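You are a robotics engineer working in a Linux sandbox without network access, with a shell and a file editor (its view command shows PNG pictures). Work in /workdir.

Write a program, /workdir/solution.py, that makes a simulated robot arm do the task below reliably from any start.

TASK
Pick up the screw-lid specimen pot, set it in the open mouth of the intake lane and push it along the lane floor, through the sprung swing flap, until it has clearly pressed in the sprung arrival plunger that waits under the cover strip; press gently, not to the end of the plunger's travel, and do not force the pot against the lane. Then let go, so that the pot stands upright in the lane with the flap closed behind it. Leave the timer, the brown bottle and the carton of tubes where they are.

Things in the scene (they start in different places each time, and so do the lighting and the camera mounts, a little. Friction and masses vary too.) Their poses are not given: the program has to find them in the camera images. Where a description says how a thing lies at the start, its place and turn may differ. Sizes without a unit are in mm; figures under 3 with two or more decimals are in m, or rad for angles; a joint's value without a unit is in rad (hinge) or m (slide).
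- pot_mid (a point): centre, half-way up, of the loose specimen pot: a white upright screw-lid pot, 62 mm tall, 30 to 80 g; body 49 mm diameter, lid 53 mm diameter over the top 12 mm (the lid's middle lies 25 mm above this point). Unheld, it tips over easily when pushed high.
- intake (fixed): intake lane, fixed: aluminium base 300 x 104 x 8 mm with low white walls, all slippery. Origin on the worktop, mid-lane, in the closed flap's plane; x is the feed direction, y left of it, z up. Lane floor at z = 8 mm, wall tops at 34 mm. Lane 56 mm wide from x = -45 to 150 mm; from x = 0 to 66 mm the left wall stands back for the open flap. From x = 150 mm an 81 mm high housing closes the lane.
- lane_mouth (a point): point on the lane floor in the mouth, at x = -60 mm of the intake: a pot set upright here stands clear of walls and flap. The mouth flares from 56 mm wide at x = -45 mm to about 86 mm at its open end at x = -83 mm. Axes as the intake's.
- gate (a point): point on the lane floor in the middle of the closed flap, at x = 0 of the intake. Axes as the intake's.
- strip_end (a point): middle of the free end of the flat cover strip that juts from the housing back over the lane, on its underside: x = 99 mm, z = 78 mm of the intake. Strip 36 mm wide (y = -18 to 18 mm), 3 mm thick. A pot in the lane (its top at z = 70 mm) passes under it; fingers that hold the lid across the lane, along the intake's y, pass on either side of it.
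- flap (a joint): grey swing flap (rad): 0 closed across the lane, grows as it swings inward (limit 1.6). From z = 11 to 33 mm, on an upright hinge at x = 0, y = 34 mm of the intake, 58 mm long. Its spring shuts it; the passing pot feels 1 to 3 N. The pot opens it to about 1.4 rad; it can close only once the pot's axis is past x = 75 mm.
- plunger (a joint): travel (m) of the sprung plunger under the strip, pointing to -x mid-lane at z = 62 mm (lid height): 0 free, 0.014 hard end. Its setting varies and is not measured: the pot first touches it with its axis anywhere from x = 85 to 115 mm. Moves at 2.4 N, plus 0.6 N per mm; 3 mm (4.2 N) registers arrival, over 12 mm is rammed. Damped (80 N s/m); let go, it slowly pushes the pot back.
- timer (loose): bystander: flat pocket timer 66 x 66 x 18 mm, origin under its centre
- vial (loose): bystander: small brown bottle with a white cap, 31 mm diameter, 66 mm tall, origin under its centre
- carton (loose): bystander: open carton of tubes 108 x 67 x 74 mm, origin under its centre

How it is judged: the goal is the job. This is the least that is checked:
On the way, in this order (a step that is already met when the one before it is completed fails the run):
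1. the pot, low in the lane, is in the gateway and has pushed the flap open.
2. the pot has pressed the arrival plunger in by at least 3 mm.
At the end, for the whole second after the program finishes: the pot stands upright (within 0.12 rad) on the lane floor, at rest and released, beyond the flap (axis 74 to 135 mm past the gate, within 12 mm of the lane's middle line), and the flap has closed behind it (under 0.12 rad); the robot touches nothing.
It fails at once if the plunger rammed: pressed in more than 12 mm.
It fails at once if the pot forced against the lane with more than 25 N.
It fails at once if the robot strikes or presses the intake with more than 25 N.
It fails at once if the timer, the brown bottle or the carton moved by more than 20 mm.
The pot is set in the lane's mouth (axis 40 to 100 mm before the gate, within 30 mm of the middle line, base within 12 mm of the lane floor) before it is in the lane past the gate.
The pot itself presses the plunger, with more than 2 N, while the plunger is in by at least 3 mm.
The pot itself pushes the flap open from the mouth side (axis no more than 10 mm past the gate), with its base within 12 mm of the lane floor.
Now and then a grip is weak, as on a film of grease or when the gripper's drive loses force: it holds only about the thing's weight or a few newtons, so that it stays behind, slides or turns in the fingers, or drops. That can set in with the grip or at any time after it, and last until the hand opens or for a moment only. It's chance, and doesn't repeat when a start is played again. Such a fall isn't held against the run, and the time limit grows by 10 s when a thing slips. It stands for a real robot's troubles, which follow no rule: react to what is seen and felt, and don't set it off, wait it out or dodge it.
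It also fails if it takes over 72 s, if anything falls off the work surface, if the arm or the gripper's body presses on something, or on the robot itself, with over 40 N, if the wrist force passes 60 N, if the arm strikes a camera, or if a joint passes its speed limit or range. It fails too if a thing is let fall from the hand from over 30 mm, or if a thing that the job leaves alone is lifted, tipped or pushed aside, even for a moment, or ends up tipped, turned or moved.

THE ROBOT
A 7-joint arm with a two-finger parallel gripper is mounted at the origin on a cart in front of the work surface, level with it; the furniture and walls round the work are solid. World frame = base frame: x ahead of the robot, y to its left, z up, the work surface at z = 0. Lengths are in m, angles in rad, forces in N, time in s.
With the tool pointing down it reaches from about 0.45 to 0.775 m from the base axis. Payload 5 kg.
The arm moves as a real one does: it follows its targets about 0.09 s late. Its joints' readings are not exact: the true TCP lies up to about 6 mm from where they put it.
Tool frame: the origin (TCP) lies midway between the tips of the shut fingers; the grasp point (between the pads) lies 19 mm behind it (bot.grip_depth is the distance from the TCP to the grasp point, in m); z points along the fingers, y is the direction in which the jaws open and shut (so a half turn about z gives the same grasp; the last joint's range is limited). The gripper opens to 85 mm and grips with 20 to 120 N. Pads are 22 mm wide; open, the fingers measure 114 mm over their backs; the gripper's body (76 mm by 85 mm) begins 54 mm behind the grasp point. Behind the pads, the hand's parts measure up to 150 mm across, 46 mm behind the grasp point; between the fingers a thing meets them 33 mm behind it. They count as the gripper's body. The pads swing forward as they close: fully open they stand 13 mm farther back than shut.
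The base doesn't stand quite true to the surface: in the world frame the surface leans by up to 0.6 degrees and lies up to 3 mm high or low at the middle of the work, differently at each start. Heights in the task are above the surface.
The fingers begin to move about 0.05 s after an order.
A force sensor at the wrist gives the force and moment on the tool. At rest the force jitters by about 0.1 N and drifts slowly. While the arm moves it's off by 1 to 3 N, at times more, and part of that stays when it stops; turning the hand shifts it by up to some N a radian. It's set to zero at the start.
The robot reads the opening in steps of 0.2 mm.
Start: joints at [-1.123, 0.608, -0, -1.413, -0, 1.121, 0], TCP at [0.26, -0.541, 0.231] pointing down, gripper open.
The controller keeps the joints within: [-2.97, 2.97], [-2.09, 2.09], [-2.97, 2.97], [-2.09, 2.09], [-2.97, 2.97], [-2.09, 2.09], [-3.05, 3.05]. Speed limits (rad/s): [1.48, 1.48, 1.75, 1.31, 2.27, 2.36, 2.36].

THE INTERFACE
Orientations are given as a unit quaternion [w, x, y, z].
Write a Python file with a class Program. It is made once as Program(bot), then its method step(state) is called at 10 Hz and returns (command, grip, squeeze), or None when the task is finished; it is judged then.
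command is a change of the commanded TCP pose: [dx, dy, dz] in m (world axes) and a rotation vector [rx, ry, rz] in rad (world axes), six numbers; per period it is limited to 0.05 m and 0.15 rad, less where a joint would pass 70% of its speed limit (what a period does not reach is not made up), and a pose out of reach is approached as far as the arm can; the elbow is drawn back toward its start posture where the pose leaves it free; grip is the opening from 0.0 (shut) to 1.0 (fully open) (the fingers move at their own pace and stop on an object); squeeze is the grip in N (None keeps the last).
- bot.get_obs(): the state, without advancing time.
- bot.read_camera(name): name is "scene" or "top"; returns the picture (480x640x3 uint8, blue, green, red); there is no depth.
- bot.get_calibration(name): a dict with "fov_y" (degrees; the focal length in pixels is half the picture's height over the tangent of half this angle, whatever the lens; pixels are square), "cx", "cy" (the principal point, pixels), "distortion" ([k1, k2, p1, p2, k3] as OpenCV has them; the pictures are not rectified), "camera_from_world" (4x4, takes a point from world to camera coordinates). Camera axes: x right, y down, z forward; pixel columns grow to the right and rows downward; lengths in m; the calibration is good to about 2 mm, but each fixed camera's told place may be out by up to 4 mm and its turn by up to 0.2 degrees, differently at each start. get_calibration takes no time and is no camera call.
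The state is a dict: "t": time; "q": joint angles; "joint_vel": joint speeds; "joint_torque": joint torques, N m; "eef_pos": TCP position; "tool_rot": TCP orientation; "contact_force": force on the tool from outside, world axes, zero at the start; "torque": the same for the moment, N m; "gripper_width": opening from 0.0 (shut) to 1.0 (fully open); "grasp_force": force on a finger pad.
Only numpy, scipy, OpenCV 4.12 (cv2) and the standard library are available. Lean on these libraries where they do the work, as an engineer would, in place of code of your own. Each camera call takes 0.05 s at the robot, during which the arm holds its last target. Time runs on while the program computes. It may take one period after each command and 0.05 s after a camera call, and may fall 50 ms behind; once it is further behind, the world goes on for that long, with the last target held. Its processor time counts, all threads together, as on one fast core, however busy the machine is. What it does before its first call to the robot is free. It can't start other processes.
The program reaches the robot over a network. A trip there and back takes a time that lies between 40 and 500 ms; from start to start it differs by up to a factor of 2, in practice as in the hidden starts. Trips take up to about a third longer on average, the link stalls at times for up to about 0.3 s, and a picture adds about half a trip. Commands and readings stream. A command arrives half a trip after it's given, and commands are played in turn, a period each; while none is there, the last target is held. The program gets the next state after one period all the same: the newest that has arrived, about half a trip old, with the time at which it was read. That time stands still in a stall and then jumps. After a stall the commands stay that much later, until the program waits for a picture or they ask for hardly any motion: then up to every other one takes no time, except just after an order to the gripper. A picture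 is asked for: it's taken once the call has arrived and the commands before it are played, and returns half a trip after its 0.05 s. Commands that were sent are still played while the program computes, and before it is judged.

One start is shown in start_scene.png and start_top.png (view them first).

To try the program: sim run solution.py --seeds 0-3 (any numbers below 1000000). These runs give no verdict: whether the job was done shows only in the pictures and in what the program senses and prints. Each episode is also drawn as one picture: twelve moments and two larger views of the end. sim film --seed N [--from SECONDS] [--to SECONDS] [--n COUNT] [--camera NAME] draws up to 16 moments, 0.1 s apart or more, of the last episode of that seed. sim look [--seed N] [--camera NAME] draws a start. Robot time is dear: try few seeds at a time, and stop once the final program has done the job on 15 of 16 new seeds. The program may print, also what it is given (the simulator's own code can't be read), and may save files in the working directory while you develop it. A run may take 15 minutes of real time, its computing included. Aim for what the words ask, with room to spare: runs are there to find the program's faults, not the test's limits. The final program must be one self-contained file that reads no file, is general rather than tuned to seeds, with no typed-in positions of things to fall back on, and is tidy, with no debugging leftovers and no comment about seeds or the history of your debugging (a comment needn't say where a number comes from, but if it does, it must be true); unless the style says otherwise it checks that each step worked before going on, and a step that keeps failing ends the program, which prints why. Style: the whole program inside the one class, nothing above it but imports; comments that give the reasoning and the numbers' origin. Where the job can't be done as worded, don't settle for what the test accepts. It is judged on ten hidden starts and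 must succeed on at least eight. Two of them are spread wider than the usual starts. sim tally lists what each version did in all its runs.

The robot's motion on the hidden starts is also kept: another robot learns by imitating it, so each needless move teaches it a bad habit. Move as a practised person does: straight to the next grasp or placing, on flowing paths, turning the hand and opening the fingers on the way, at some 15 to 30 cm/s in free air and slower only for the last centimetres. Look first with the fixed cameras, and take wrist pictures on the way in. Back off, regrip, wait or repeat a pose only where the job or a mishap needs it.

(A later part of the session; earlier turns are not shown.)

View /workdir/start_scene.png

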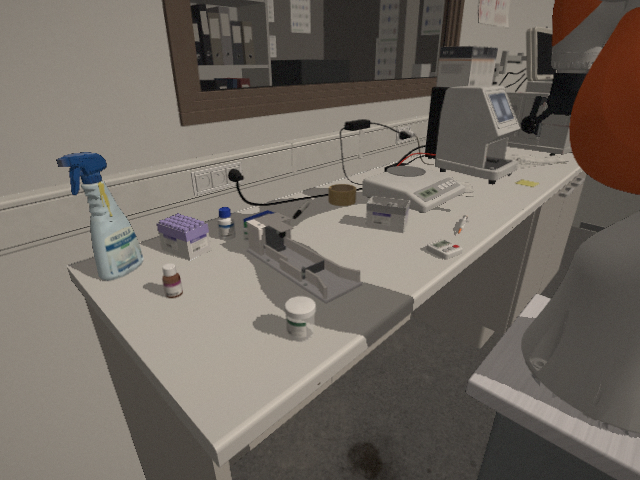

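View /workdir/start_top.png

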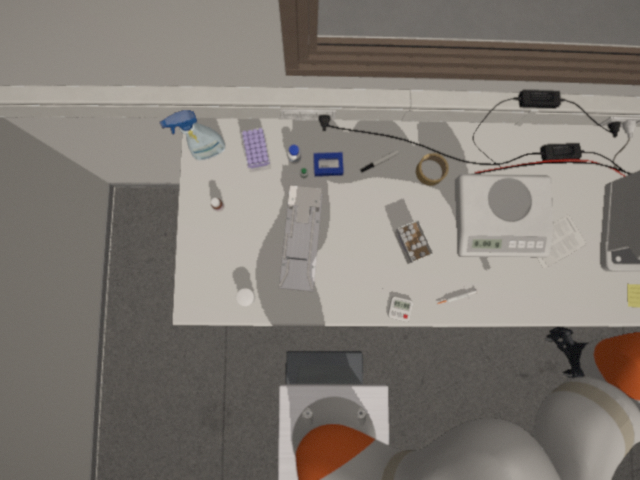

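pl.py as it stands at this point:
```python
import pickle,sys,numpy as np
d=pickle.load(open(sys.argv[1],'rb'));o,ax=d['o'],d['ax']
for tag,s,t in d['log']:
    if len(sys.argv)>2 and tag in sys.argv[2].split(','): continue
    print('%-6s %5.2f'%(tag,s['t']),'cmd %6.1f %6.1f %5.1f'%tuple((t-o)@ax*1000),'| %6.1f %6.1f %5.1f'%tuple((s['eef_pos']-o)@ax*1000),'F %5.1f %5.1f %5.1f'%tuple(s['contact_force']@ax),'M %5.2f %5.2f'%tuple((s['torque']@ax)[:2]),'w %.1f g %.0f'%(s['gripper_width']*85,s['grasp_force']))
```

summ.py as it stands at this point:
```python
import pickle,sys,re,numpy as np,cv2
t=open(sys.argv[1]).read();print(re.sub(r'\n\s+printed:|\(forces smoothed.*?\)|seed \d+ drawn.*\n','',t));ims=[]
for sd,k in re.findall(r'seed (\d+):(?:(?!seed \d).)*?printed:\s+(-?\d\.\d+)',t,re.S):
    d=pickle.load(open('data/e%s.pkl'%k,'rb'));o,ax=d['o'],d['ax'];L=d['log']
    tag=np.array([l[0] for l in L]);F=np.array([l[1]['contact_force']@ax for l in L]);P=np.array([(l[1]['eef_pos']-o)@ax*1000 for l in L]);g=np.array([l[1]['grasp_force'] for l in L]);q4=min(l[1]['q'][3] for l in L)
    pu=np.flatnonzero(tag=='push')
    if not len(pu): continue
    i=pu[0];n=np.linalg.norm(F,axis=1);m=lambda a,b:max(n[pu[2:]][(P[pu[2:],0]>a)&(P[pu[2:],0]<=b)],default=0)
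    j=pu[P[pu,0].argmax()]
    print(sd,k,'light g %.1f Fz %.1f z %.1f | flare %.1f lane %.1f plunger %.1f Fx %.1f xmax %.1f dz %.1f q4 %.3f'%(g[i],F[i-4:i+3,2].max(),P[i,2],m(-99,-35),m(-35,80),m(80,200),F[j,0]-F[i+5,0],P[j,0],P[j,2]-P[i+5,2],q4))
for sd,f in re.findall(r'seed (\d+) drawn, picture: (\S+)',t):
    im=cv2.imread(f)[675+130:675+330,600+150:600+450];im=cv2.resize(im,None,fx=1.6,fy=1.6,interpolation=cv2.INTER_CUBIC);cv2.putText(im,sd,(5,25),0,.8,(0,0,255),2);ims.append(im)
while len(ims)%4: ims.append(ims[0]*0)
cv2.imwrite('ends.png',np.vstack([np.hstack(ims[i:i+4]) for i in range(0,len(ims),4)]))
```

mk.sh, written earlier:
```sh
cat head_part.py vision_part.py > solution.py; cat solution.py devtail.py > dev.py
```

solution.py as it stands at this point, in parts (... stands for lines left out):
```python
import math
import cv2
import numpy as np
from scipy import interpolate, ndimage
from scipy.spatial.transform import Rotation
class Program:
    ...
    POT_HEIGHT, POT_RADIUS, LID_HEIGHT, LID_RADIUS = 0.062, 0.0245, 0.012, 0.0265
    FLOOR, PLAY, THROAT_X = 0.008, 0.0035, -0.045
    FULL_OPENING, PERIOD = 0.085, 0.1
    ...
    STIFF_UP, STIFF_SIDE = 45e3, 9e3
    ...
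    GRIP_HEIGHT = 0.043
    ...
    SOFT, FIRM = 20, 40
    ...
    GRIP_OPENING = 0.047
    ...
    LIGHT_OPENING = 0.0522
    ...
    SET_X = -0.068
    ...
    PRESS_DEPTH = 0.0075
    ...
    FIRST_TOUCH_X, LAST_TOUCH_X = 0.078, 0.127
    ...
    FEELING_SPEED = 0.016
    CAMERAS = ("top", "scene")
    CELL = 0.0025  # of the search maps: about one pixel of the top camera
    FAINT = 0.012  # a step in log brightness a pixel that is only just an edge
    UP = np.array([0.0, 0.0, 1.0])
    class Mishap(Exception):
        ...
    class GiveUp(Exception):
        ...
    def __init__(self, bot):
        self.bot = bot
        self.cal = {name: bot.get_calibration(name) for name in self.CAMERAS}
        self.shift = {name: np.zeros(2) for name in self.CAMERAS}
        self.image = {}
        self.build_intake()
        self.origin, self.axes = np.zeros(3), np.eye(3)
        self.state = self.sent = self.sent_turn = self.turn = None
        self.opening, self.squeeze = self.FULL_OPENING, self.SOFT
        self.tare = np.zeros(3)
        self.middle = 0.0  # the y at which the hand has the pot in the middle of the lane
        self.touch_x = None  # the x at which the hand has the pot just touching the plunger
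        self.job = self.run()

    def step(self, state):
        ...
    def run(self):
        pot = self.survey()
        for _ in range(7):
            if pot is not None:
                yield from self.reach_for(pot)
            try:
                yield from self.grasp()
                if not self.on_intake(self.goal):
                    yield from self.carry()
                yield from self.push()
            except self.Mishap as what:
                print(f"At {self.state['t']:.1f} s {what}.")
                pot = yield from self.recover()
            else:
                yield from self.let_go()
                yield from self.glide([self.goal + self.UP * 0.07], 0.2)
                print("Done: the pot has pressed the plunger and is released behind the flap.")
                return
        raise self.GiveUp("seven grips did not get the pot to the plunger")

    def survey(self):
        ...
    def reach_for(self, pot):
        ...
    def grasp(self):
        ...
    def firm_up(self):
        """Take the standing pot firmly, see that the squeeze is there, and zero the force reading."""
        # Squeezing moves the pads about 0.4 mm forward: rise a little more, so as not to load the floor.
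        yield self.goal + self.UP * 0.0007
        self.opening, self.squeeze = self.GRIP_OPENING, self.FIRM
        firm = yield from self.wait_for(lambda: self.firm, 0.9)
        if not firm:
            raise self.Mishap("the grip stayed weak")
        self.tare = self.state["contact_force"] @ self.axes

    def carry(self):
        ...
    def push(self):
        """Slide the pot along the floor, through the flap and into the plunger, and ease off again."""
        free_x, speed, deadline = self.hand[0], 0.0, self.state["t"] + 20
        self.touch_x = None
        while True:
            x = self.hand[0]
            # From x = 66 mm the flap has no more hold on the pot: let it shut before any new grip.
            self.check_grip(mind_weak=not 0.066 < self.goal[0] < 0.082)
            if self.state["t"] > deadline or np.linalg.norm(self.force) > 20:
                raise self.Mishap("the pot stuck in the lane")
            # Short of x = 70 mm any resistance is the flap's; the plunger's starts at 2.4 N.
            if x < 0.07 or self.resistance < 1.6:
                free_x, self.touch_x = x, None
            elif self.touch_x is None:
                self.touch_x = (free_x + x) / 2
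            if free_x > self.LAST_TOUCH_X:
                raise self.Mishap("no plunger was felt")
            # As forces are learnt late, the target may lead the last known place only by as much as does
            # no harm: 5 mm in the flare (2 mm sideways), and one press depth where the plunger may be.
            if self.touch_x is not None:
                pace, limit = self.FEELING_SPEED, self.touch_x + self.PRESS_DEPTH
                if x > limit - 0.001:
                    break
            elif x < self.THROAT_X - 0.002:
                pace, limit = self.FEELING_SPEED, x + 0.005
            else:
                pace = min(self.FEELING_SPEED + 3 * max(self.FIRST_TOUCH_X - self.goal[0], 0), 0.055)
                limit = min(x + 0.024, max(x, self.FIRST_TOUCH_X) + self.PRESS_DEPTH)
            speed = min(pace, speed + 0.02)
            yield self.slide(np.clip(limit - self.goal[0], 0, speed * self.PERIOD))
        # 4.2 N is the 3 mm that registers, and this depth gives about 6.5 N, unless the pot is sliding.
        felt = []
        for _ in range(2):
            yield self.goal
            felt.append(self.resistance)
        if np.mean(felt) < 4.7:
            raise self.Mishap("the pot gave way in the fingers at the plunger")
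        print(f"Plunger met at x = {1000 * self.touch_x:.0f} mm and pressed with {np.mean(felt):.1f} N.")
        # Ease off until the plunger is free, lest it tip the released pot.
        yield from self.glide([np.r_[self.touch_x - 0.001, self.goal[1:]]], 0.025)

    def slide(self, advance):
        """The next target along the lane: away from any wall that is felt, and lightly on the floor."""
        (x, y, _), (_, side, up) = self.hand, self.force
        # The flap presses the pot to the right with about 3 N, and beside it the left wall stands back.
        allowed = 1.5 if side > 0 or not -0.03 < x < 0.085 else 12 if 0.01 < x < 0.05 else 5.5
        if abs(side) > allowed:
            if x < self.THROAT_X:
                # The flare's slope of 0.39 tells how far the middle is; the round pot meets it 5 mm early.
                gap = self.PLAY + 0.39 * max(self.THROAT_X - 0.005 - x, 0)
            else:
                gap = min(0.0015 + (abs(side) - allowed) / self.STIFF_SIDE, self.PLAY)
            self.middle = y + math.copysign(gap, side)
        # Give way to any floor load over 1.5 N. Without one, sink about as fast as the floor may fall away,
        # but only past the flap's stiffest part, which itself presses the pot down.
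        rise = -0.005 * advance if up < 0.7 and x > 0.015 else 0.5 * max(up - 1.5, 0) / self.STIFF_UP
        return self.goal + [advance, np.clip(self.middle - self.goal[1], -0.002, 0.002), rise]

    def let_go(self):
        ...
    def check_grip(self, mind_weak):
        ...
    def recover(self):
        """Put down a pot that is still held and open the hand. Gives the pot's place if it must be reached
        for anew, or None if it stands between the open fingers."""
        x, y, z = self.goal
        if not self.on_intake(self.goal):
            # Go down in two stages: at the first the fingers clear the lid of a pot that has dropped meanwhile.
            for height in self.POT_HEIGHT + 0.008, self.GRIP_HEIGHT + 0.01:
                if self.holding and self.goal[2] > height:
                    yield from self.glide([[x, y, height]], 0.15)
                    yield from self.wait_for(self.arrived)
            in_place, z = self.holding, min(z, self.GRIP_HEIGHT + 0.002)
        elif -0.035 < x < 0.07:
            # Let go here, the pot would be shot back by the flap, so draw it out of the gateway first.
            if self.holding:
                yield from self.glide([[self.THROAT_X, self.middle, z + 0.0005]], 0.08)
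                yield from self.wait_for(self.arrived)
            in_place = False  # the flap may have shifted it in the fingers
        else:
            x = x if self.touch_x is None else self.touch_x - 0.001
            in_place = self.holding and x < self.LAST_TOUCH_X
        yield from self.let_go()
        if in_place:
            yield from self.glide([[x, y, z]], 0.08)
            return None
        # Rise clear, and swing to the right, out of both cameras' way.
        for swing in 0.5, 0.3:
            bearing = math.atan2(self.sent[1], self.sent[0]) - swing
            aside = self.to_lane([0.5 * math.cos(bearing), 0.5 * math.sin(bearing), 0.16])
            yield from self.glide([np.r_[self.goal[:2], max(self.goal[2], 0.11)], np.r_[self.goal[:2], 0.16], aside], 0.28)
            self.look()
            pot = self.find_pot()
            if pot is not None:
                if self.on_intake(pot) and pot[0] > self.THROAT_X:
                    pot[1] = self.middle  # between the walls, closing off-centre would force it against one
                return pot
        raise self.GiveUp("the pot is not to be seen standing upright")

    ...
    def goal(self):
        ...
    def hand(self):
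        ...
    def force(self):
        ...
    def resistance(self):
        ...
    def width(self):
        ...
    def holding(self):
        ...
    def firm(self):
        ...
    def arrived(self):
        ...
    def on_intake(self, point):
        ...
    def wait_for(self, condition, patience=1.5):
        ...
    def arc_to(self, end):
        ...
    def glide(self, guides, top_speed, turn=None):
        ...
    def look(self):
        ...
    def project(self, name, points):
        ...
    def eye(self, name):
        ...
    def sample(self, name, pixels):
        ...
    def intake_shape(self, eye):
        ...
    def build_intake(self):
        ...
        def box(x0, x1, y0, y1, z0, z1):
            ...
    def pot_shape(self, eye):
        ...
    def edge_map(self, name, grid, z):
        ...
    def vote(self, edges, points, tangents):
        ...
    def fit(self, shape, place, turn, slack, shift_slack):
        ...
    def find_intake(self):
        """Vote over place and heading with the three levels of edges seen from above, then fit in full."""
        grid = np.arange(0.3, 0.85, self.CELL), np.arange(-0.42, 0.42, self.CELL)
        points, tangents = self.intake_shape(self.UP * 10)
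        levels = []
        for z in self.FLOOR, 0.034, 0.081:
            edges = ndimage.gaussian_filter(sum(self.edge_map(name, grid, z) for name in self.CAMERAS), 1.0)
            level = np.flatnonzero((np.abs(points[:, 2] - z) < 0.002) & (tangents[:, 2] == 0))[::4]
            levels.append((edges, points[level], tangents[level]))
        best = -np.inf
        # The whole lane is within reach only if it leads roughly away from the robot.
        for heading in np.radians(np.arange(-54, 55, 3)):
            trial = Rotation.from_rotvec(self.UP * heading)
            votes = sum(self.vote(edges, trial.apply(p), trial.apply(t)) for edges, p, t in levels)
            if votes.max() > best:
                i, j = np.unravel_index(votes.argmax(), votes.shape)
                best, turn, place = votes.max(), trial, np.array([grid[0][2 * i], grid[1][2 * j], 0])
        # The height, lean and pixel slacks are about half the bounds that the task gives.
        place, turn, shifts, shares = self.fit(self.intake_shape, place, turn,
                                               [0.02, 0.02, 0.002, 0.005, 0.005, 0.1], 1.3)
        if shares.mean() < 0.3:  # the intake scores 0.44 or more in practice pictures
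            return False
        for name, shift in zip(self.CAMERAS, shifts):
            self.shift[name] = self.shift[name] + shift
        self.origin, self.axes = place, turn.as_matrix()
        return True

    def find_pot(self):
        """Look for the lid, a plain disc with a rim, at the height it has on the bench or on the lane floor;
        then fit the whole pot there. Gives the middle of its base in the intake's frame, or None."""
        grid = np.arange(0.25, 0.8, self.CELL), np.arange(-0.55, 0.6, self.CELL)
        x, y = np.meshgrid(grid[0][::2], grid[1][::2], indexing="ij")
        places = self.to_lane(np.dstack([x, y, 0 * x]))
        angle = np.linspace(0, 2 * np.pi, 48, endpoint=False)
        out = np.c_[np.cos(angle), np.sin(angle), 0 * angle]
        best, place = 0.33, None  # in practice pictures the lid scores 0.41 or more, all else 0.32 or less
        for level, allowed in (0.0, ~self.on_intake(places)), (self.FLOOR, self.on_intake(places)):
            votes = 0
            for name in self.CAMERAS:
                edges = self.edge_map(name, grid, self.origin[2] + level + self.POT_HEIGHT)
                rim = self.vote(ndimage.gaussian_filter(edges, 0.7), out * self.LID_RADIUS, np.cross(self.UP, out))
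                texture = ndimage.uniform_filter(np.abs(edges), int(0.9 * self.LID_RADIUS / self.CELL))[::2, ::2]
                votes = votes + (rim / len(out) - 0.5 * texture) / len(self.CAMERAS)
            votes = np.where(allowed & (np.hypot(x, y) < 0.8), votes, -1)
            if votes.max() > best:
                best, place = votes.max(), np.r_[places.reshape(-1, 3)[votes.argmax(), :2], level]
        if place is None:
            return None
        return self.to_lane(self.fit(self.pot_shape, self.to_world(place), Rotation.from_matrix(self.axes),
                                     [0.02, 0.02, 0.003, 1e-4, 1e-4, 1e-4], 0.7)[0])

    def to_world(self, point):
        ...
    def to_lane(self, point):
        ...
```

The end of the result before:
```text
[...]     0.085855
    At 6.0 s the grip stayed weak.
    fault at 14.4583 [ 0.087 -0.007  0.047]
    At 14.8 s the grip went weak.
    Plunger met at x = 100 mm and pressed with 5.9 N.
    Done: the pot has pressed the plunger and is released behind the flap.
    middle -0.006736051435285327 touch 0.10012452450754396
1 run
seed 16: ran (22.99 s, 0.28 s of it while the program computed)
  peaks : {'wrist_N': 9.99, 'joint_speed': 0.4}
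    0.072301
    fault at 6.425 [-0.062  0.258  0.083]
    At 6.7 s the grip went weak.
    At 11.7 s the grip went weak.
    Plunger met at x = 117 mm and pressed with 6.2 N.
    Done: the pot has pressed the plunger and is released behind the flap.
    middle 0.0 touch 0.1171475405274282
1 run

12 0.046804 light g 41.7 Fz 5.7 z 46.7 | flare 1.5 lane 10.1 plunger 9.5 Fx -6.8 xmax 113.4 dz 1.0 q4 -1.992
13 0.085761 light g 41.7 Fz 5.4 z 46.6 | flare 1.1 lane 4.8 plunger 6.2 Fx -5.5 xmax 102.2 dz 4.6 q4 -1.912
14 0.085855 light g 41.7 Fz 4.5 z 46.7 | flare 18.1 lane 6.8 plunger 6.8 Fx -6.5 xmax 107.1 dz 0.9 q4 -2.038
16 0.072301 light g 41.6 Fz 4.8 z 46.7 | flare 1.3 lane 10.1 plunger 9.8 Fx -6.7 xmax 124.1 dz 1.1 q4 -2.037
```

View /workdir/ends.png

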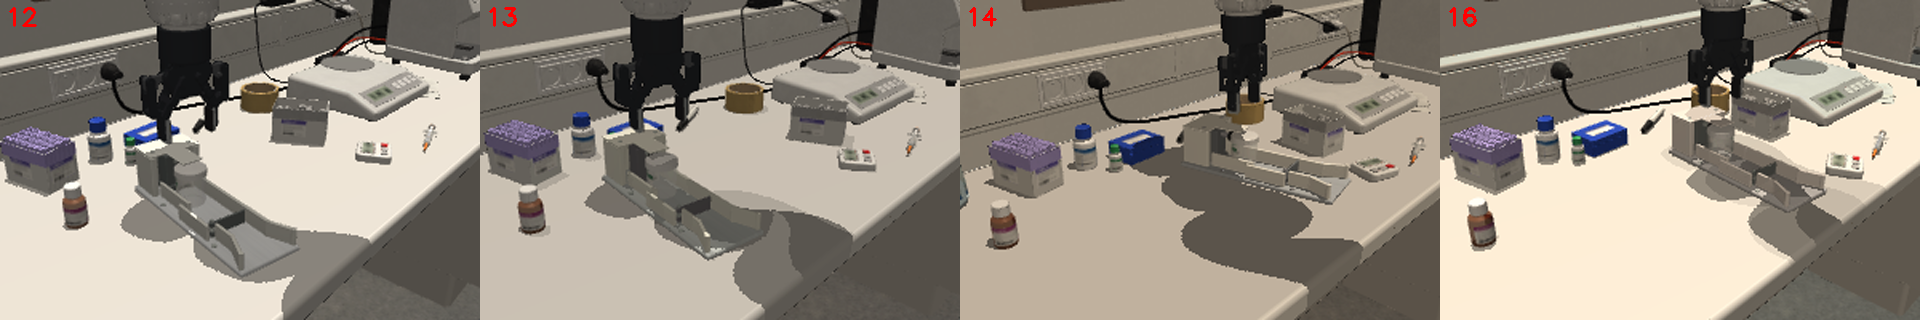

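```bash
cd /workdir; python3 pl.py data/e0.085855.pkl reach_ | awk '$2>9.3 && $2<12.6' ; echo; python3 pl.py data/e0.085761.pkl reach_ | awk '$2>10.7 && $2<13.3';  python3 - <<'E'
import pickle,glob,numpy as np
for f in glob.glob('data/e*.pkl'):
    d=pickle.load(open(f,'rb'));print(f,{k:v.round(1) for k,v in d['shift'].items()},(d['o']*1000).round())
E
```

```text
carry   9.38 cmd  -68.0   -0.0  46.0 |  -68.1    0.0  52.8 F  -0.3  -0.2  -2.5 M  0.01 -0.07 w 52.2 g 2
carry   9.47 cmd  -68.0   -0.0  46.0 |  -68.0    0.0  47.5 F   0.8   0.8   3.7 M  0.10 -0.02 w 52.2 g 2
firm_u  9.57 cmd  -68.0    0.0  46.7 |  -68.0    0.0  46.2 F  -0.2   1.3   4.5 M  0.18  0.05 w 52.2 g 2
firm_u  9.68 cmd  -68.0    0.0  46.7 |  -68.0    0.0  46.1 F  -0.2   1.7   4.5 M  0.23  0.09 w 52.2 g 2
firm_u  9.78 cmd  -68.0    0.0  46.7 |  -68.0    0.0  46.1 F  -0.4   1.3   2.9 M  0.17  0.07 w 52.2 g 2
firm_u  9.88 cmd  -68.0    0.0  46.7 |  -68.0    0.0  46.5 F  -0.2   0.5  -0.9 M -0.00 -0.06 w 52.2 g 2
push    9.97 cmd  -66.4   -0.0  46.7 |  -68.0    0.0  46.7 F  -0.2   0.8  -0.7 M  0.02 -0.05 w 51.0 g 42
push   10.07 cmd  -64.8    0.0  46.7 |  -68.0    0.0  46.7 F  -0.1   0.4  -1.1 M -0.01 -0.05 w 51.0 g 42
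push   10.18 cmd  -63.2    0.0  46.7 |  -68.0    0.0  46.7 F  -0.5   0.3  -0.9 M  0.00 -0.02 w 51.0 g 42
push   10.28 cmd  -61.8   -0.0  46.7 |  -66.8    0.0  46.7 F   0.1   0.5  -0.6 M -0.00 -0.05 w 51.0 g 42
push   10.38 cmd  -60.2    0.0  46.7 |  -65.2    0.0  46.7 F  -0.4   0.4  -0.8 M -0.01 -0.06 w 51.0 g 42
push   10.47 cmd  -58.7    0.0  46.7 |  -63.7    0.0  46.7 F  -0.0   0.4  -1.2 M -0.00 -0.07 w 51.0 g 42
push   10.57 cmd  -57.2   -0.0  46.7 |  -62.2    0.0  46.7 F   0.4  -0.1  -0.5 M -0.01 -0.05 w 51.0 g 42
push   10.67 cmd  -55.8    0.0  46.7 |  -60.8    0.0  46.7 F  -0.3   0.3  -0.8 M -0.03 -0.06 w 51.0 g 42
push   10.78 cmd  -54.2   -0.0  46.7 |  -59.1    0.0  46.7 F   0.0   0.2  -1.0 M -0.02 -0.07 w 51.0 g 42
push   10.87 cmd  -52.8   -2.0  46.7 |  -57.8   -0.1  46.7 F  -2.5  -2.4   1.8 M -0.61  0.48 w 51.0 g 42
push   10.97 cmd  -51.6   -4.0  46.8 |  -56.6   -0.3  46.8 F  -5.7  -5.2   8.3 M -1.31  1.25 w 51.0 g 42
push   11.07 cmd  -50.1   -6.0  46.9 |  -55.1   -0.6  46.9 F  -8.8  -8.1  13.6 M -1.96  2.00 w 51.0 g 43
push   11.18 cmd  -48.5   -6.7  46.9 |  -53.5   -1.9  46.8 F  -1.5  -1.8   0.6 M -0.46  0.28 w 51.0 g 42
push   11.28 cmd  -46.9   -6.7  46.9 |  -51.9   -3.5  46.8 F   0.2   0.3  -0.9 M -0.01 -0.05 w 51.0 g 42
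push   11.38 cmd  -45.5   -6.7  46.9 |  -50.5   -5.4  46.9 F   0.1  -0.3  -0.7 M -0.02 -0.08 w 51.0 g 42
push   11.47 cmd  -44.0   -6.7  46.9 |  -49.0   -6.5  46.9 F   0.1  -0.1  -1.2 M -0.02 -0.05 w 51.0 g 42
push   11.56 cmd  -42.7   -6.7  46.9 |  -47.7   -6.7  46.9 F   0.0   0.0  -0.5 M  0.00 -0.06 w 51.0 g 42
push   11.68 cmd  -39.1   -6.7  46.9 |  -45.9   -6.7  46.9 F   0.1   0.1  -0.9 M -0.01 -0.06 w 51.0 g 42
push   11.77 cmd  -33.6   -6.7  46.9 |  -44.5   -6.7  46.9 F  -0.2   0.0  -1.1 M -0.02 -0.06 w 51.0 g 42
push   11.88 cmd  -28.1   -6.7  46.9 |  -43.0   -6.7  46.9 F  -0.5   0.6  -1.0 M -0.02 -0.02 w 51.0 g 42
push   11.97 cmd  -22.6   -6.7  46.9 |  -39.9   -6.7  46.9 F  -0.4  -0.0  -1.2 M -0.01 -0.04 w 51.0 g 42
push   12.07 cmd  -17.1   -6.7  46.9 |  -35.0   -6.8  46.9 F  -0.5  -0.0  -0.9 M  0.00 -0.04 w 51.0 g 42
push   12.17 cmd  -11.6   -6.7  46.9 |  -30.0   -6.7  46.9 F  -0.2   0.5  -1.0 M -0.01 -0.07 w 51.0 g 42
push   12.28 cmd   -6.1   -6.7  46.9 |  -24.1   -6.7  46.9 F  -1.5  -0.1  -0.3 M -0.04  0.27 w 51.0 g 42
push   12.38 cmd   -0.6   -6.7  46.9 |  -18.7   -6.7  46.9 F  -2.2   0.5   1.4 M -0.01  0.42 w 51.0 g 42
push   12.47 cmd    4.9   -6.7  47.0 |  -13.3   -6.8  46.9 F  -3.0  -0.3   2.8 M -0.10  0.60 w 51.0 g 42
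push   12.57 cmd   10.4   -6.7  47.0 |   -7.8   -6.8  47.0 F  -3.3  -1.1   3.9 M -0.25  0.76 w 51.0 g 42

push   10.79 cmd   10.6    0.0  46.7 |  -10.4   -0.0  46.6 F  -1.9  -0.6  -0.7 M -0.12  0.56 w 51.0 g 42
push   10.88 cmd   16.1   -0.0  46.7 |   -5.4   -0.1  46.6 F  -3.0  -1.0   1.1 M -0.26  0.73 w 51.0 g 42
push   10.97 cmd   21.6   -0.0  46.7 |   -0.4   -0.2  46.6 F  -3.5  -1.9   1.8 M -0.45  0.81 w 51.0 g 42
push   11.09 cmd   27.1   -0.0  46.7 |    6.0   -0.2  46.6 F  -3.5  -2.7   1.5 M -0.67  0.76 w 51.0 g 42
recove 11.18 cmd   24.6    0.0  46.7 |   11.1   -0.3  46.6 F  -1.3  -4.0   2.9 M -0.82  0.33 w 52.2 g 2
recove 11.28 cmd   17.1   -0.0  46.8 |   16.8   -0.3  46.7 F  -0.3  -3.6   3.4 M -0.91  0.27 w 52.2 g 2
recove 11.38 cmd    9.1    0.0  46.8 |   22.3   -0.3  46.7 F  -0.3  -4.3   2.8 M -0.91  0.25 w 52.2 g 2
recove 11.48 cmd    1.1   -0.0  46.9 |   25.8   -0.3  46.7 F   0.3  -3.8   2.8 M -0.81  0.14 w 52.2 g 2
recove 11.58 cmd   -6.9    0.0  47.0 |   22.9   -0.3  46.7 F   1.5  -3.3   1.9 M -0.72 -0.00 w 52.2 g 2
recove 11.68 cmd  -14.9   -0.0  47.0 |   15.8   -0.3  46.8 F   0.2  -3.9   1.6 M -0.61  0.09 w 52.2 g 2
recove 11.79 cmd  -22.9    0.0  47.1 |    7.2   -0.2  46.8 F  -0.3  -1.9   2.1 M -0.40  0.20 w 52.2 g 2
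recove 11.89 cmd  -30.9   -0.0  47.1 |   -0.8   -0.1  46.9 F   0.3  -1.2   0.6 M -0.18  0.17 w 52.2 g 2
recove 11.97 cmd  -38.9    0.0  47.2 |   -7.5   -0.0  47.0 F   0.1  -0.9   0.0 M -0.07  0.14 w 52.2 g 2
recove 12.08 cmd  -44.8    0.0  47.2 |  -16.1    0.0  47.0 F   0.8  -0.7   0.4 M -0.03 -0.06 w 52.2 g 2
recove 12.19 cmd  -45.0   -0.0  47.2 |  -24.8    0.0  47.1 F   0.6   0.0  -0.4 M -0.00 -0.01 w 52.2 g 2
recove 12.29 cmd  -45.0   -0.0  47.2 |  -32.8    0.0  47.1 F   0.4  -0.0  -0.4 M  0.01 -0.00 w 52.2 g 2
recove 12.39 cmd  -45.0   -0.0  47.2 |  -40.1    0.0  47.2 F  -0.2   0.1  -0.5 M  0.00  0.02 w 52.2 g 2
let_go 12.49 cmd  -45.0   -0.0  47.2 |  -44.4    0.0  47.2 F  -0.0   0.1  -0.4 M  0.01  0.04 w 52.2 g 2
let_go 12.59 cmd  -45.0   -0.0  47.2 |  -45.0    0.0  47.2 F   0.5   0.0  -0.6 M  0.01  0.00 w 52.2 g 2
recove 12.69 cmd  -45.0   -0.0  49.7 |  -45.0    0.0  47.2 F   0.8  -0.1   0.3 M  0.01  0.00 w 58.2 g 0
recove 12.78 cmd  -45.0   -0.0  57.2 |  -45.0    0.0  47.2 F   0.6  -0.0   0.3 M -0.00 -0.00 w 70.8 g 0
recove 12.89 cmd  -45.0   -0.0  71.7 |  -45.1   -0.0  47.9 F   0.8   0.2  -0.1 M -0.00  0.02 w 72.0 g 0
recove 12.99 cmd  -45.0   -0.0  93.2 |  -45.1   -0.0  50.9 F   0.6   0.3  -0.9 M  0.01 -0.00 w 72.0 g 0
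recove 13.08 cmd  -45.0   -0.0 121.2 |  -45.1   -0.1  58.1 F   0.1  -0.6  -0.9 M  0.01  0.01 w 72.0 g 0
recove 13.19 cmd  -42.8   -9.7 144.1 |  -45.1   -0.0  74.1 F   0.0  -0.9  -0.7 M  0.01  0.00 w 72.0 g 0
recove 13.28 cmd  -37.0  -36.2 150.7 |  -45.0   -0.0  93.8 F   0.4  -0.1  -0.9 M  0.00  0.02 w 72.0 g 0
data/e0.085855.pkl {'top': array([-0.3, -0.1]), 'scene': array([ 0.1, -0.2])} [516. -90.  -0.]
data/e0.078146.pkl {'top': array([-0.7, -2. ]), 'scene': array([0.7, 0.9])} [522.  68.  -1.]
data/e0.053572.pkl {'top': array([-0.3, -1.4]), 'scene': array([0. , 0.6])} [518.  93.  -1.]
data/e0.074630.pkl {'top': array([1.3, 0.4]), 'scene': array([-0.4, -0.2])} [492. 133.  -1.]
data/e0.065205.pkl {'top': array([ 1.9, -0.1]), 'scene': array([-0.3,  0.5])} [475.  78.  -0.]
data/e0.078747.pkl {'top': array([-0., -1.]), 'scene': array([1.3, 0.4])} [489. -97.  -1.]
data/e0.071626.pkl {'top': array([-1.5,  0.8]), 'scene': array([0. , 0.8])} [500.   0.  -1.]
data/e0.062925.pkl {'top': array([-0.6, -1.1]), 'scene': array([-0.4, -0.2])} [491.  29.   1.]
data/e0.077068.pkl {'top': array([ 1. , -0.8]), 'scene': array([-0.5,  0.1])} [537. -40.  -1.]
data/e0.046741.pkl {'top': array([-0.4,  0.3]), 'scene': array([-0.6, -0.7])} [503.  14.   1.]
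data/e0.072301.pkl {'top': array([ 1.1, -0.4]), 'scene': array([-0.7,  0.3])} [481. -85.   0.]
data/e0.085761.pkl {'top': array([ 0.8, -1.6]), 'scene': array([ 0.5, -0.3])} [516. 143.  -0.]
data/e0.076065.pkl {'top': array([0.9, 1. ]), 'scene': array([-0.9,  0.2])} [486. 153.  -1.]
data/e0.046804.pkl {'top': array([ 0.6, -0.7]), 'scene': array([ 0.3, -0.4])} [483. 147.  -1.]
data/e0.076543.pkl {'top': array([-0.6,  0.4]), 'scene': array([-0.4, -1.2])} [525. -34.   1.]
```

```bash
cd /workdir; python3 - <<'E'
s=open('head_part.py').read()
def rep(a,b):
    global s
    assert a in s,a
    s=s.replace(a,b)
rep("no harm: 5 mm in the flare (2 mm sideways)","no harm: 3.5 mm in the flare (1.4 mm sideways)")
rep("""self.THROAT_X - 0.002:
                pace, limit = self.FEELING_SPEED, x + 0.005""","""self.THROAT_X - 0.004:
                pace, limit = self.FEELING_SPEED, x + 0.0035""")
rep("""                gap = self.PLAY + 0.39 * max(self.THROAT_X - 0.005 - x, 0)
""","""                gap, advance = min(self.PLAY + 0.39 * max(self.THROAT_X - 0.005 - x, 0), 0.007), 0
""")
rep("-0.002, 0.002), rise]","-0.004, 0.004), rise]")
rep("self.firm, 0.9)","self.firm, 1.1)")
rep("""self.state["t"] + 20
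        self.touch_x = None
""","""self.state["t"] + 20
""")
rep("""            try:
                yield from self.grasp()""","""            self.touch_x = None
            try:
                yield from self.grasp()""")
rep("x = x if self.touch_x is None else self.touch_x - 0.001","x, y = x if self.touch_x is None else self.touch_x - 0.001, self.middle")
rep("""        firm = yield from self.wait_for(lambda: self.firm, 1.1)
        if not firm:""","""        if not (yield from self.wait_for(lambda: self.firm, 1.1)):""")
open('head_part.py','w').write(s)
E
sh mk.sh
cat > tv2.py <<'E'
import pickle,numpy as np,glob,cv2
src=open('solution.py').read().replace("            if votes.max() > best:\n                best, place = votes.max(), np.r_","            self.V.append((votes,x,y))\n            if votes.max() > best:\n                best, place = votes.max(), np.r_").replace("        if shares.mean()","        self.sh=shares.mean()\n        if shares.mean()")
exec(src)
class B:
    def __init__(s,d):s.d=d
    def read_camera(s,n):return s.d[n]
    def get_calibration(s,n):return s.d[n+'_cal']
def rep(p):
    p.V=[];p.look();q=p.find_pot();v=np.maximum(p.V[0][0],p.V[1][0]);x,y=p.V[0][1:];b=np.unravel_index(v.argmax(),v.shape);o=np.where(np.hypot(x-x[b],y-y[b])>.03,v,-1);c=np.unravel_index(o.argmax(),v.shape)
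    return None if q is None else (q*1000).round(),'%.2f %.2f at %.2f %.2f'%(v.max(),o.max(),x[c],y[c])
if __name__=='__main__':
  import sys
  for f in sys.argv[1:]:
    d=pickle.load(open(f,'rb'));pics=d.get('pics') or [d]
    if 'log' in d: d={**{k+'_cal':v for k,v in d['cal'].items()},**pics[0]}
    p=Program(B(d));p.look();p.find_intake();print(f,'%.2f'%p.sh,end=' ')
    for im in pics: d.update(im);print(*rep(p),end=' | ')
    print()
E
f(){ (cat dev.py; echo "WHEN=\"$2\";N=$3;OPEN=$4"; cat faulttail.py) > fault.py; sim run fault.py --seeds $1; }
python3 tv2.py data/s*.pkl data/e0.046804.pkl data/e0.085761.pkl; (sim run dev.py --seeds 14; f 17 "s.touch_x is not None" 3 57) > r.log; python3 summ.py r.log; python3 tv2.py $(ls -t data/e*|head -1)
```

View /workdir/ends.png

```text
data/s00.pkl 0.50 [-69. 471.   3.] 0.49 0.28 at 0.49 0.40 | 
data/s01.pkl 0.58 [ 29. 241.  -1.] 0.59 0.23 at 0.40 0.30 | 
data/s02.pkl 0.54 [-113.  273.    1.] 0.50 0.26 at 0.47 0.33 | 
data/s03.pkl 0.53 [-97. 404.  -3.] 0.47 0.26 at 0.37 0.39 | 
data/s04.pkl 0.46 [-146.  410.   -2.] 0.43 0.32 at 0.43 0.43 | 
data/s05.pkl 0.48 [-69. 113.   0.] 0.52 0.27 at 0.38 0.33 | 
data/s06.pkl 0.44 [ 25. 206.  -2.] 0.41 0.19 at 0.47 0.28 | 
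data/s07.pkl 0.48 [-127.  328.    1.] 0.55 0.18 at 0.74 0.00 | 
data/s08.pkl 0.49 [ 25. 130.   1.] 0.45 0.25 at 0.47 0.13 | 
data/s09.pkl 0.49 [ 78. 277.  -3.] 0.44 0.24 at 0.50 -0.22 | 
data/s10.pkl 0.54 [-96. 170.  -1.] 0.57 0.24 at 0.38 0.28 | 
data/s11.pkl 0.50 [-193.  297.   -1.] 0.59 0.27 at 0.50 0.06 | 
data/s12.pkl 0.50 [-31. 217.  -2.] 0.54 0.26 at 0.43 0.40 | 
data/s13.pkl 0.51 [-60. 207.  -1.] 0.58 0.28 at 0.42 0.40 | 
data/s14.pkl 0.57 [-68. 338.  -3.] 0.60 0.28 at 0.35 -0.03 | 
data/s15.pkl 0.46 [ 67. 103.   0.] 0.51 0.21 at 0.30 0.27 | 
data/s16.pkl 0.60 [-59. 402.  -2.] 0.51 0.30 at 0.40 0.36 | 
data/s17.pkl 0.54 [-148.  291.    0.] 0.59 0.28 at 0.51 -0.08 | 
data/s18.pkl 0.51 [-136.  172.    0.] 0.51 0.21 at 0.36 -0.46 | 
data/s19.pkl 0.57 [-176.  408.   -3.] 0.59 0.18 at 0.35 0.44 | 
data/s20.pkl 0.48 [-106.  292.   -4.] 0.41 0.21 at 0.35 -0.10 | 
data/s21.pkl 0.53 [-77. 258.  -1.] 0.57 0.30 at 0.45 0.38 | 
data/s22.pkl 0.52 [ 16. 543.  -3.] 0.52 0.22 at 0.45 -0.10 | 
data/s23.pkl 0.52 [ 10. 329.  -1.] 0.65 0.30 at 0.55 0.19 | 
data/e0.046804.pkl 0.50 [-31. 217.  -1.] 0.54 0.27 at 0.43 0.40 | [-47. 128.  -1.] 0.56 0.29 at 0.40 0.33 | 
data/e0.085761.pkl 0.51 [-60. 207.  -1.] 0.57 0.28 at 0.42 0.40 | [-54.   1.   8.] 0.55 0.25 at 0.64 -0.22 | 
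seed 14: ran (18.11 s, 0.23 s of it while the program computed)
  peaks : {'wrist_N': 9.89, 'joint_speed': 0.43}
    0.085855
    Plunger met at x = 101 mm and pressed with 7.0 N.
    Done: the pot has pressed the plunger and is released behind the flap.
    middle -0.006501238188651168 touch 0.10058235114385891
1 run
seed 17: ran (24.47 s, 0.22 s of it while the program computed)
  peaks : {'wrist_N': 15.63, 'joint_speed': 0.42}
    0.082293
    At 5.9 s the grip stayed weak.
    fault at 18.0583 [ 0.1   -0.004  0.048]
    At 18.5 s the grip went weak.
    Plunger met at x = 92 mm and pressed with 5.7 N.
    Done: the pot has pressed the plunger and is released behind the flap.
    middle -0.004303305974954779 touch 0.0916840534354859
1 run

14 0.085855 light g 41.7 Fz 4.5 z 46.7 | flare 7.2 lane 8.0 plunger 9.6 Fx -7.5 xmax 107.5 dz 0.6 q4 -2.038
17 0.082293 light g 41.6 Fz 5.4 z 46.6 | flare 16.5 lane 9.6 plunger 10.1 Fx -6.5 xmax 98.6 dz 1.9 q4 -1.966
data/e0.082293.pkl 0.54 [-147.  291.   -0.] 0.59 0.28 at 0.51 -0.08 |
```

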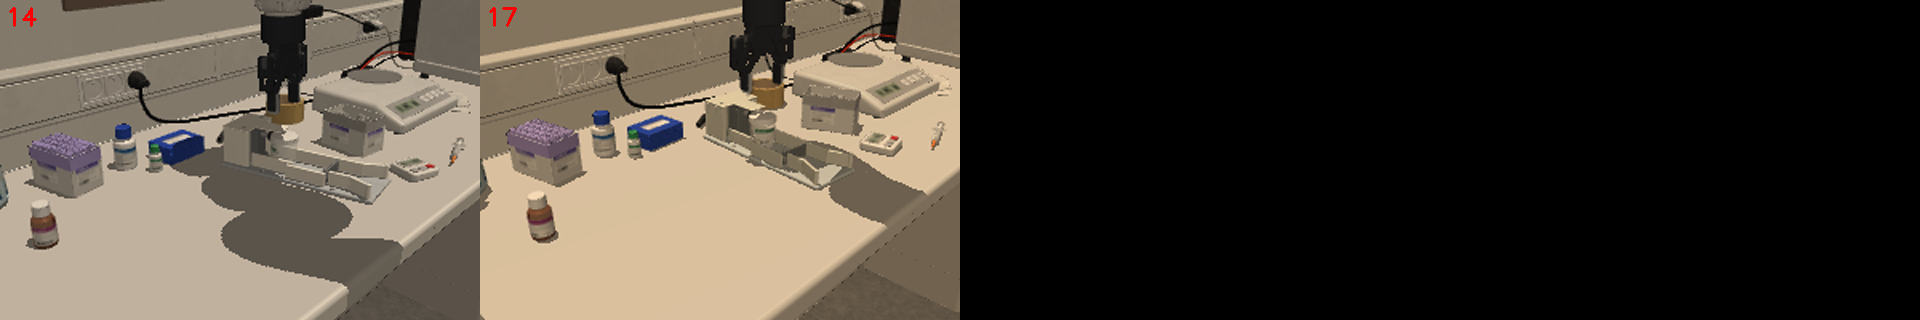

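```bash
cd /workdir; python3 pl.py data/e0.082293.pkl reach_ | awk '$2>10.5 && $2<15.3 || $2>17.6'
```

```text
firm_u 10.56 cmd  -68.0    0.0  46.7 |  -67.9    0.0  46.1 F  -0.9   0.6   5.0 M  0.11  0.15 w 52.2 g 2
firm_u 10.67 cmd  -68.0    0.0  46.7 |  -68.0    0.0  46.3 F  -0.2   0.1  -0.5 M -0.02 -0.00 w 52.2 g 2
push   10.76 cmd  -66.4   -0.0  46.7 |  -68.0    0.0  46.6 F  -0.0   0.1  -0.1 M -0.03  0.01 w 51.0 g 42
push   10.87 cmd  -64.8    0.0  46.7 |  -68.0    0.0  46.7 F  -0.3  -0.1  -0.3 M  0.01  0.01 w 51.0 g 42
push   10.97 cmd  -64.5   -0.0  46.7 |  -68.0    0.0  46.7 F   0.0   0.2  -0.3 M -0.01  0.00 w 51.0 g 42
push   11.07 cmd  -64.5   -0.0  46.7 |  -68.0    0.0  46.7 F  -0.1   0.3  -0.5 M -0.01  0.01 w 51.0 g 42
push   11.15 cmd  -64.2    0.0  46.7 |  -67.7   -0.0  46.7 F  -0.4   0.1  -0.5 M -0.01  0.01 w 51.0 g 42
push   11.26 cmd  -62.7    0.0  46.7 |  -66.2   -0.0  46.7 F  -0.2   0.1  -0.2 M -0.01 -0.02 w 51.0 g 42
push   11.36 cmd  -61.4    0.0  46.7 |  -64.9    0.0  46.7 F   0.2  -0.1  -0.3 M  0.01 -0.02 w 51.0 g 42
push   11.46 cmd  -61.1    0.0  46.7 |  -64.6    0.0  46.7 F   0.2  -0.5  -0.4 M  0.03  0.00 w 51.0 g 42
push   11.56 cmd  -61.0    0.0  46.7 |  -64.5    0.0  46.7 F  -0.3  -0.5  -0.4 M  0.02 -0.02 w 51.0 g 42
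push   11.65 cmd  -60.5   -0.0  46.7 |  -64.0   -0.0  46.7 F  -0.5  -0.7  -0.2 M  0.02  0.00 w 51.0 g 42
push   11.75 cmd  -59.1    0.0  46.7 |  -62.6    0.0  46.7 F  -0.1  -0.3  -0.2 M -0.00 -0.00 w 51.0 g 42
push   11.87 cmd  -57.9   -0.0  46.7 |  -61.4    0.0  46.7 F   0.2  -0.2  -0.2 M -0.01 -0.02 w 51.0 g 42
push   11.97 cmd  -57.6   -0.0  46.7 |  -61.1    0.0  46.7 F   0.1  -0.4  -0.1 M -0.01  0.00 w 51.0 g 42
push   12.07 cmd  -57.3   -0.0  46.7 |  -60.8    0.0  46.7 F   0.1  -0.3  -0.0 M -0.01  0.01 w 51.0 g 42
push   12.17 cmd  -56.6    0.0  46.7 |  -60.1    0.0  46.7 F  -0.3   0.0   0.0 M -0.03  0.02 w 51.0 g 42
push   12.27 cmd  -55.4    0.0  46.7 |  -58.9   -0.0  46.7 F  -0.4   0.1  -0.0 M -0.01 -0.01 w 51.0 g 42
push   12.36 cmd  -54.5   -0.0  46.7 |  -58.0    0.0  46.7 F  -0.2  -0.3  -0.3 M -0.00 -0.01 w 51.0 g 42
push   12.46 cmd  -54.1    0.0  46.7 |  -57.6    0.0  46.7 F  -0.3  -0.0  -0.3 M -0.01  0.00 w 51.0 g 42
push   12.57 cmd  -53.6   -0.0  46.7 |  -57.1   -0.0  46.7 F  -0.3  -0.0   0.2 M -0.01 -0.01 w 51.0 g 42
push   12.67 cmd  -52.8   -0.0  46.7 |  -56.3   -0.0  46.7 F  -0.4  -0.4  -0.2 M -0.01 -0.01 w 51.0 g 42
push   12.76 cmd  -51.8   -0.0  46.7 |  -55.3    0.0  46.7 F  -0.4  -0.1  -0.3 M -0.00 -0.02 w 51.0 g 42
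push   12.87 cmd  -50.9    0.0  46.7 |  -54.4    0.0  46.7 F   0.0   0.1  -0.6 M  0.00 -0.01 w 51.0 g 42
push   12.97 cmd  -50.5   -0.0  46.7 |  -54.0    0.0  46.7 F  -0.1  -0.1  -0.5 M  0.01 -0.01 w 51.0 g 42
push   13.05 cmd  -50.0    0.0  46.7 |  -53.5   -0.0  46.7 F  -0.2  -0.3  -0.4 M -0.03  0.03 w 51.0 g 42
push   13.17 cmd  -50.0   -4.0  46.7 |  -52.7   -0.1  46.7 F  -3.2  -2.9   5.4 M -0.59  0.61 w 51.0 g 42
push   13.25 cmd  -50.0   -4.5  46.8 |  -52.0   -0.2  46.7 F  -5.1  -5.0   8.3 M -1.02  0.99 w 51.0 g 42
push   13.37 cmd  -50.0   -4.4  46.9 |  -51.2   -0.4  46.8 F  -6.5  -6.7  11.0 M -1.45  1.28 w 51.0 g 42
push   13.46 cmd  -50.0   -4.3  47.0 |  -50.8   -0.5  46.8 F  -7.3  -7.8  12.5 M -1.67  1.41 w 51.0 g 43
push   13.57 cmd  -48.4   -4.3  47.0 |  -50.2   -1.5  46.8 F  -0.3   0.5  -0.2 M  0.06 -0.02 w 51.0 g 42
push   13.66 cmd  -46.8   -4.3  47.0 |  -50.1   -3.8  46.8 F  -0.1  -0.4  -0.5 M -0.02 -0.03 w 51.0 g 42
push   13.77 cmd  -46.6   -4.3  47.0 |  -50.1   -4.4  46.8 F  -0.3   0.0  -0.5 M -0.02 -0.03 w 51.0 g 42
push   13.87 cmd  -46.6   -4.3  47.0 |  -50.1   -4.4  46.9 F  -0.4  -0.2  -0.4 M  0.01 -0.01 w 51.0 g 42
push   13.97 cmd  -46.1   -4.3  47.0 |  -49.6   -4.3  47.0 F  -0.5   0.0  -0.5 M  0.00 -0.00 w 51.0 g 42
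push   14.07 cmd  -42.5   -4.3  47.0 |  -48.1   -4.3  47.0 F  -0.3  -0.0  -0.7 M  0.00 -0.02 w 51.0 g 42
push   14.17 cmd  -37.0   -4.3  47.0 |  -46.9   -4.3  47.0 F   0.0   0.2  -0.7 M  0.01 -0.02 w 51.0 g 42
push   14.27 cmd  -31.5   -4.3  47.0 |  -46.6   -4.3  47.0 F  -0.1   0.1  -0.4 M -0.02  0.00 w 51.0 g 42
push   14.37 cmd  -26.0   -4.3  47.0 |  -46.4   -4.3  47.0 F  -0.1  -0.0  -0.3 M  0.01  0.00 w 51.0 g 42
push   14.47 cmd  -21.0   -4.3  47.0 |  -45.0   -4.3  47.0 F  -0.5   0.4  -0.7 M -0.02  0.02 w 51.0 g 42
push   14.57 cmd  -17.0   -4.3  47.0 |  -41.0   -4.3  47.0 F  -0.8  -0.5  -0.3 M  0.02  0.02 w 51.0 g 42
push   14.67 cmd  -11.7   -4.3  47.0 |  -35.7   -4.3  47.0 F  -0.2   0.1   0.1 M -0.01 -0.00 w 51.0 g 42
push   14.77 cmd   -6.2   -4.3  47.0 |  -30.2   -4.3  47.0 F  -0.4  -0.3  -0.8 M  0.02 -0.01 w 51.0 g 42
push   14.79 cmd   -4.8   -4.3  47.0 |  -28.8   -4.3  47.0 F  -0.4  -0.0  -1.1 M  0.02 -0.02 w 51.0 g 42
push   14.96 cmd    0.7   -4.3  47.0 |  -20.6   -4.3  47.0 F  -2.2   0.0   1.5 M  0.02  0.33 w 51.0 g 42
push   15.07 cmd    6.2   -4.3  47.1 |  -15.9   -4.3  47.0 F  -2.6  -0.5   4.0 M -0.04  0.54 w 51.0 g 42
push   15.16 cmd   11.7   -4.3  47.1 |  -11.0   -4.3  47.1 F  -3.7  -1.0   5.2 M -0.14  0.72 w 51.0 g 42
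push   15.27 cmd   17.2   -4.3  47.2 |   -6.4   -4.4  47.1 F  -3.6  -1.1   6.1 M -0.27  0.74 w 51.0 g 42
push   17.67 cmd   94.7   -4.3  47.8 |   87.2   -4.3  47.8 F  -1.1   0.2   3.1 M  0.02  0.11 w 51.0 g 42
push   17.77 cmd   96.3   -4.3  47.8 |   88.8   -4.3  47.8 F  -0.7   0.4   2.9 M  0.01  0.11 w 51.0 g 42
push   17.87 cmd   97.9   -4.3  47.8 |   90.4   -4.3  47.8 F  -1.1  -0.2   2.6 M  0.02  0.08 w 51.0 g 42
push   17.97 cmd   99.4   -4.3  47.9 |   91.9   -4.3  47.8 F  -0.8   0.4   2.2 M  0.02  0.07 w 51.0 g 42
push   18.06 cmd  100.1   -4.3  47.9 |   93.2   -4.3  47.8 F  -4.2  -0.0   4.8 M  0.05  0.86 w 51.0 g 42
push   18.17 cmd  100.1   -4.3  47.9 |   94.7   -4.3  47.9 F  -5.5  -0.0   5.5 M  0.07  1.14 w 51.0 g 42
push   18.25 cmd  100.1   -4.3  48.0 |   96.0   -4.3  47.9 F  -6.3   0.1   6.4 M  0.10  1.27 w 51.0 g 42
push   18.37 cmd  100.1   -4.3  48.0 |   97.8   -4.3  47.9 F  -7.4   0.1   6.9 M  0.17  1.51 w 51.0 g 42
let_go 18.46 cmd  100.1   -4.3  48.0 |   99.1   -4.3  47.8 F   0.5  -0.4   0.6 M -0.02 -0.03 w 55.5 g 0
let_go 18.57 cmd  100.1   -4.3  48.0 |  100.0   -4.3  47.9 F  -0.0  -0.1   0.7 M -0.03 -0.00 w 56.9 g 0
let_go 18.66 cmd  100.1   -4.3  48.0 |  100.0   -4.3  47.9 F  -0.2   0.1   0.6 M -0.01 -0.00 w 56.9 g 0
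let_go 18.77 cmd  100.1   -4.3  48.0 |  100.1   -4.3  48.0 F  -2.7   0.4  21.6 M -0.05  0.40 w 51.4 g 26
let_go 18.87 cmd  100.1   -4.3  48.0 |  100.1   -4.3  48.2 F  -0.4  -0.2   0.6 M -0.00 -0.01 w 56.5 g 0
recove 18.95 cmd   97.6   -4.3  48.0 |  100.1   -4.3  48.1 F  -0.3  -0.0   0.1 M -0.01  0.00 w 68.4 g 0
recove 19.06 cmd   91.7   -4.3  48.0 |  100.1   -4.3  48.1 F  -0.3   0.2   0.4 M -0.03 -0.02 w 72.0 g 0
recove 19.15 cmd   91.6   -4.3  48.0 |  100.1   -4.3  48.0 F  -0.2   0.1   0.5 M -0.00 -0.00 w 72.0 g 0
grasp  19.26 cmd   91.6   -4.3  48.0 |  100.1   -4.3  48.0 F  -0.2   0.1   0.5 M -0.02 -0.01 w 72.0 g 0
grasp  19.37 cmd   91.6   -4.3  48.0 |   99.2   -4.3  48.0 F  -0.2  -0.2   0.3 M -0.01 -0.03 w 72.0 g 0
grasp  19.47 cmd   91.6   -4.3  48.0 |   95.9   -4.3  48.0 F  -0.0  -0.3  -0.2 M  0.01 -0.03 w 72.0 g 0
grasp  19.55 cmd   91.6   -4.3  48.0 |   92.4   -4.3  48.0 F  -1.1  -0.5  -0.1 M -0.02  0.06 w 72.0 g 0
grasp  19.67 cmd   91.6   -4.3  48.0 |   91.6   -4.3  48.1 F  -0.2  -0.2   0.3 M -0.00  0.00 w 66.3 g 0
firm_u 19.77 cmd   91.6   -4.3  48.7 |   91.6   -4.3  48.1 F  -1.3  -0.7  10.9 M -0.16  0.06 w 51.8 g 11
firm_u 19.87 cmd   91.6   -4.3  48.7 |   91.6   -4.3  48.2 F  -1.6   0.3   4.9 M  0.05  0.30 w 51.6 g 20
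firm_u 19.97 cmd   91.6   -4.3  48.7 |   91.6   -4.3  48.2 F  -1.9   0.2   5.3 M  0.04  0.29 w 51.6 g 20
firm_u 20.06 cmd   91.6   -4.3  48.7 |   91.6   -4.3  48.2 F  -1.8   0.3   5.2 M  0.04  0.27 w 51.6 g 20
firm_u 20.16 cmd   91.6   -4.3  48.7 |   91.5   -4.3  48.3 F  -0.5  -0.2  -0.8 M  0.02  0.07 w 51.4 g 21
push   20.27 cmd   93.2   -4.3  48.7 |   91.5   -4.3  48.7 F  -0.4  -0.2  -0.8 M  0.03  0.03 w 51.0 g 42
push   20.37 cmd   94.8   -4.3  48.7 |   91.5   -4.3  48.7 F  -0.5  -0.1  -0.4 M  0.01  0.03 w 51.0 g 42
push   20.47 cmd   96.4   -4.3  48.7 |   91.5   -4.3  48.7 F  -0.4  -0.2  -0.7 M  0.01  0.01 w 51.0 g 42
push   20.56 cmd   98.0   -4.3  48.7 |   91.5   -4.3  48.7 F  -0.4  -0.2  -0.9 M  0.00  0.01 w 51.0 g 42
push   20.67 cmd   99.2   -4.3  48.7 |   91.8   -4.3  48.7 F  -3.6   0.2  -0.1 M  0.03  0.62 w 51.0 g 42
push   20.76 cmd   99.2   -4.3  48.7 |   93.0   -4.3  48.6 F  -4.2   0.0   0.8 M  0.02  0.83 w 51.0 g 42
push   20.87 cmd   99.2   -4.3  48.7 |   94.7   -4.3  48.6 F  -5.8  -0.1   0.8 M -0.02  1.01 w 51.0 g 42
push   20.97 cmd   99.2   -4.3  48.7 |   96.2   -4.3  48.6 F  -6.4   0.1   1.5 M  0.01  1.22 w 51.0 g 42
push   21.07 cmd   99.2   -4.3  48.7 |   97.6   -4.3  48.5 F  -6.9   0.1   2.3 M  0.00  1.39 w 51.0 g 42
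push   21.16 cmd   99.2   -4.3  48.7 |   98.4   -4.3  48.5 F  -6.5  -0.1   2.2 M -0.00  1.38 w 51.0 g 42
push   21.27 cmd   99.2   -4.3  48.7 |   98.6   -4.3  48.5 F  -6.5  -0.2   1.6 M  0.01  1.33 w 51.0 g 42
push   21.36 cmd   96.7   -4.3  48.7 |   98.6   -4.3  48.5 F  -6.6  -0.3   1.6 M  0.01  1.30 w 51.0 g 42
push   21.47 cmd   94.2   -4.3  48.7 |   98.6   -4.3  48.6 F  -6.6  -0.1   1.4 M  0.01  1.30 w 51.0 g 42
push   21.57 cmd   91.7   -4.3  48.7 |   98.6   -4.3  48.6 F  -6.7  -0.1   1.5 M  0.02  1.29 w 51.0 g 42
push   21.66 cmd   90.7   -4.3  48.7 |   98.0   -4.3  48.5 F  -4.7  -0.1   0.4 M -0.04  0.93 w 51.0 g 42
let_go 21.77 cmd   90.7   -4.3  48.7 |   95.7   -4.4  48.6 F  -3.3  -0.8  -0.6 M -0.12  0.60 w 51.0 g 42
let_go 21.86 cmd   90.7   -4.3  48.7 |   93.6   -4.3  48.6 F  -2.2  -0.3  -1.1 M -0.01  0.35 w 51.0 g 42
let_go 21.97 cmd   90.7   -4.3  48.7 |   91.5   -4.3  48.7 F  -0.2  -0.1  -1.0 M -0.00  0.00 w 51.0 g 42
let_go 22.07 cmd   90.7   -4.3  48.7 |   90.8   -4.3  48.7 F   0.1   0.1   0.3 M  0.01  0.00 w 56.7 g 0
run    22.17 cmd   90.7   -4.3  51.2 |   90.7   -4.3  48.7 F  -0.2  -0.1   0.2 M  0.01 -0.02 w 70.8 g 0
run    22.27 cmd   90.7   -4.3  58.7 |   90.7   -4.3  48.7 F   0.1   0.1   0.3 M -0.01 -0.01 w 72.0 g 0
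run    22.37 cmd   90.7   -4.3  73.2 |   90.7   -4.3  48.7 F   0.0  -0.3   0.2 M -0.00  0.00 w 72.0 g 0
run    22.46 cmd   90.7   -4.3  88.5 |   90.6   -4.3  49.3 F  -0.1   0.2   0.0 M -0.01  0.01 w 72.0 g 0
run    22.56 cmd   90.7   -4.3 100.9 |   90.5   -4.3  52.8 F  -0.5  -0.1  -0.2 M -0.01  0.02 w 72.0 g 0
run    22.67 cmd   90.7   -4.3 110.6 |   90.5   -4.3  62.6 F  -0.3   0.5  -1.2 M -0.01 -0.00 w 72.0 g 0
run    22.76 cmd   90.7   -4.3 117.3 |   90.7   -4.3  75.5 F  -0.3  -0.0  -0.3 M -0.02  0.00 w 72.0 g 0
run    22.85 cmd   90.7   -4.3 118.7 |   90.8   -4.3  88.9 F  -0.9   0.5   0.7 M  0.00 -0.00 w 72.0 g 0
run    22.97 cmd   90.7   -4.3 118.7 |   90.8   -4.3 103.0 F   0.2  -0.2   0.6 M -0.00  0.00 w 72.0 g 0
```

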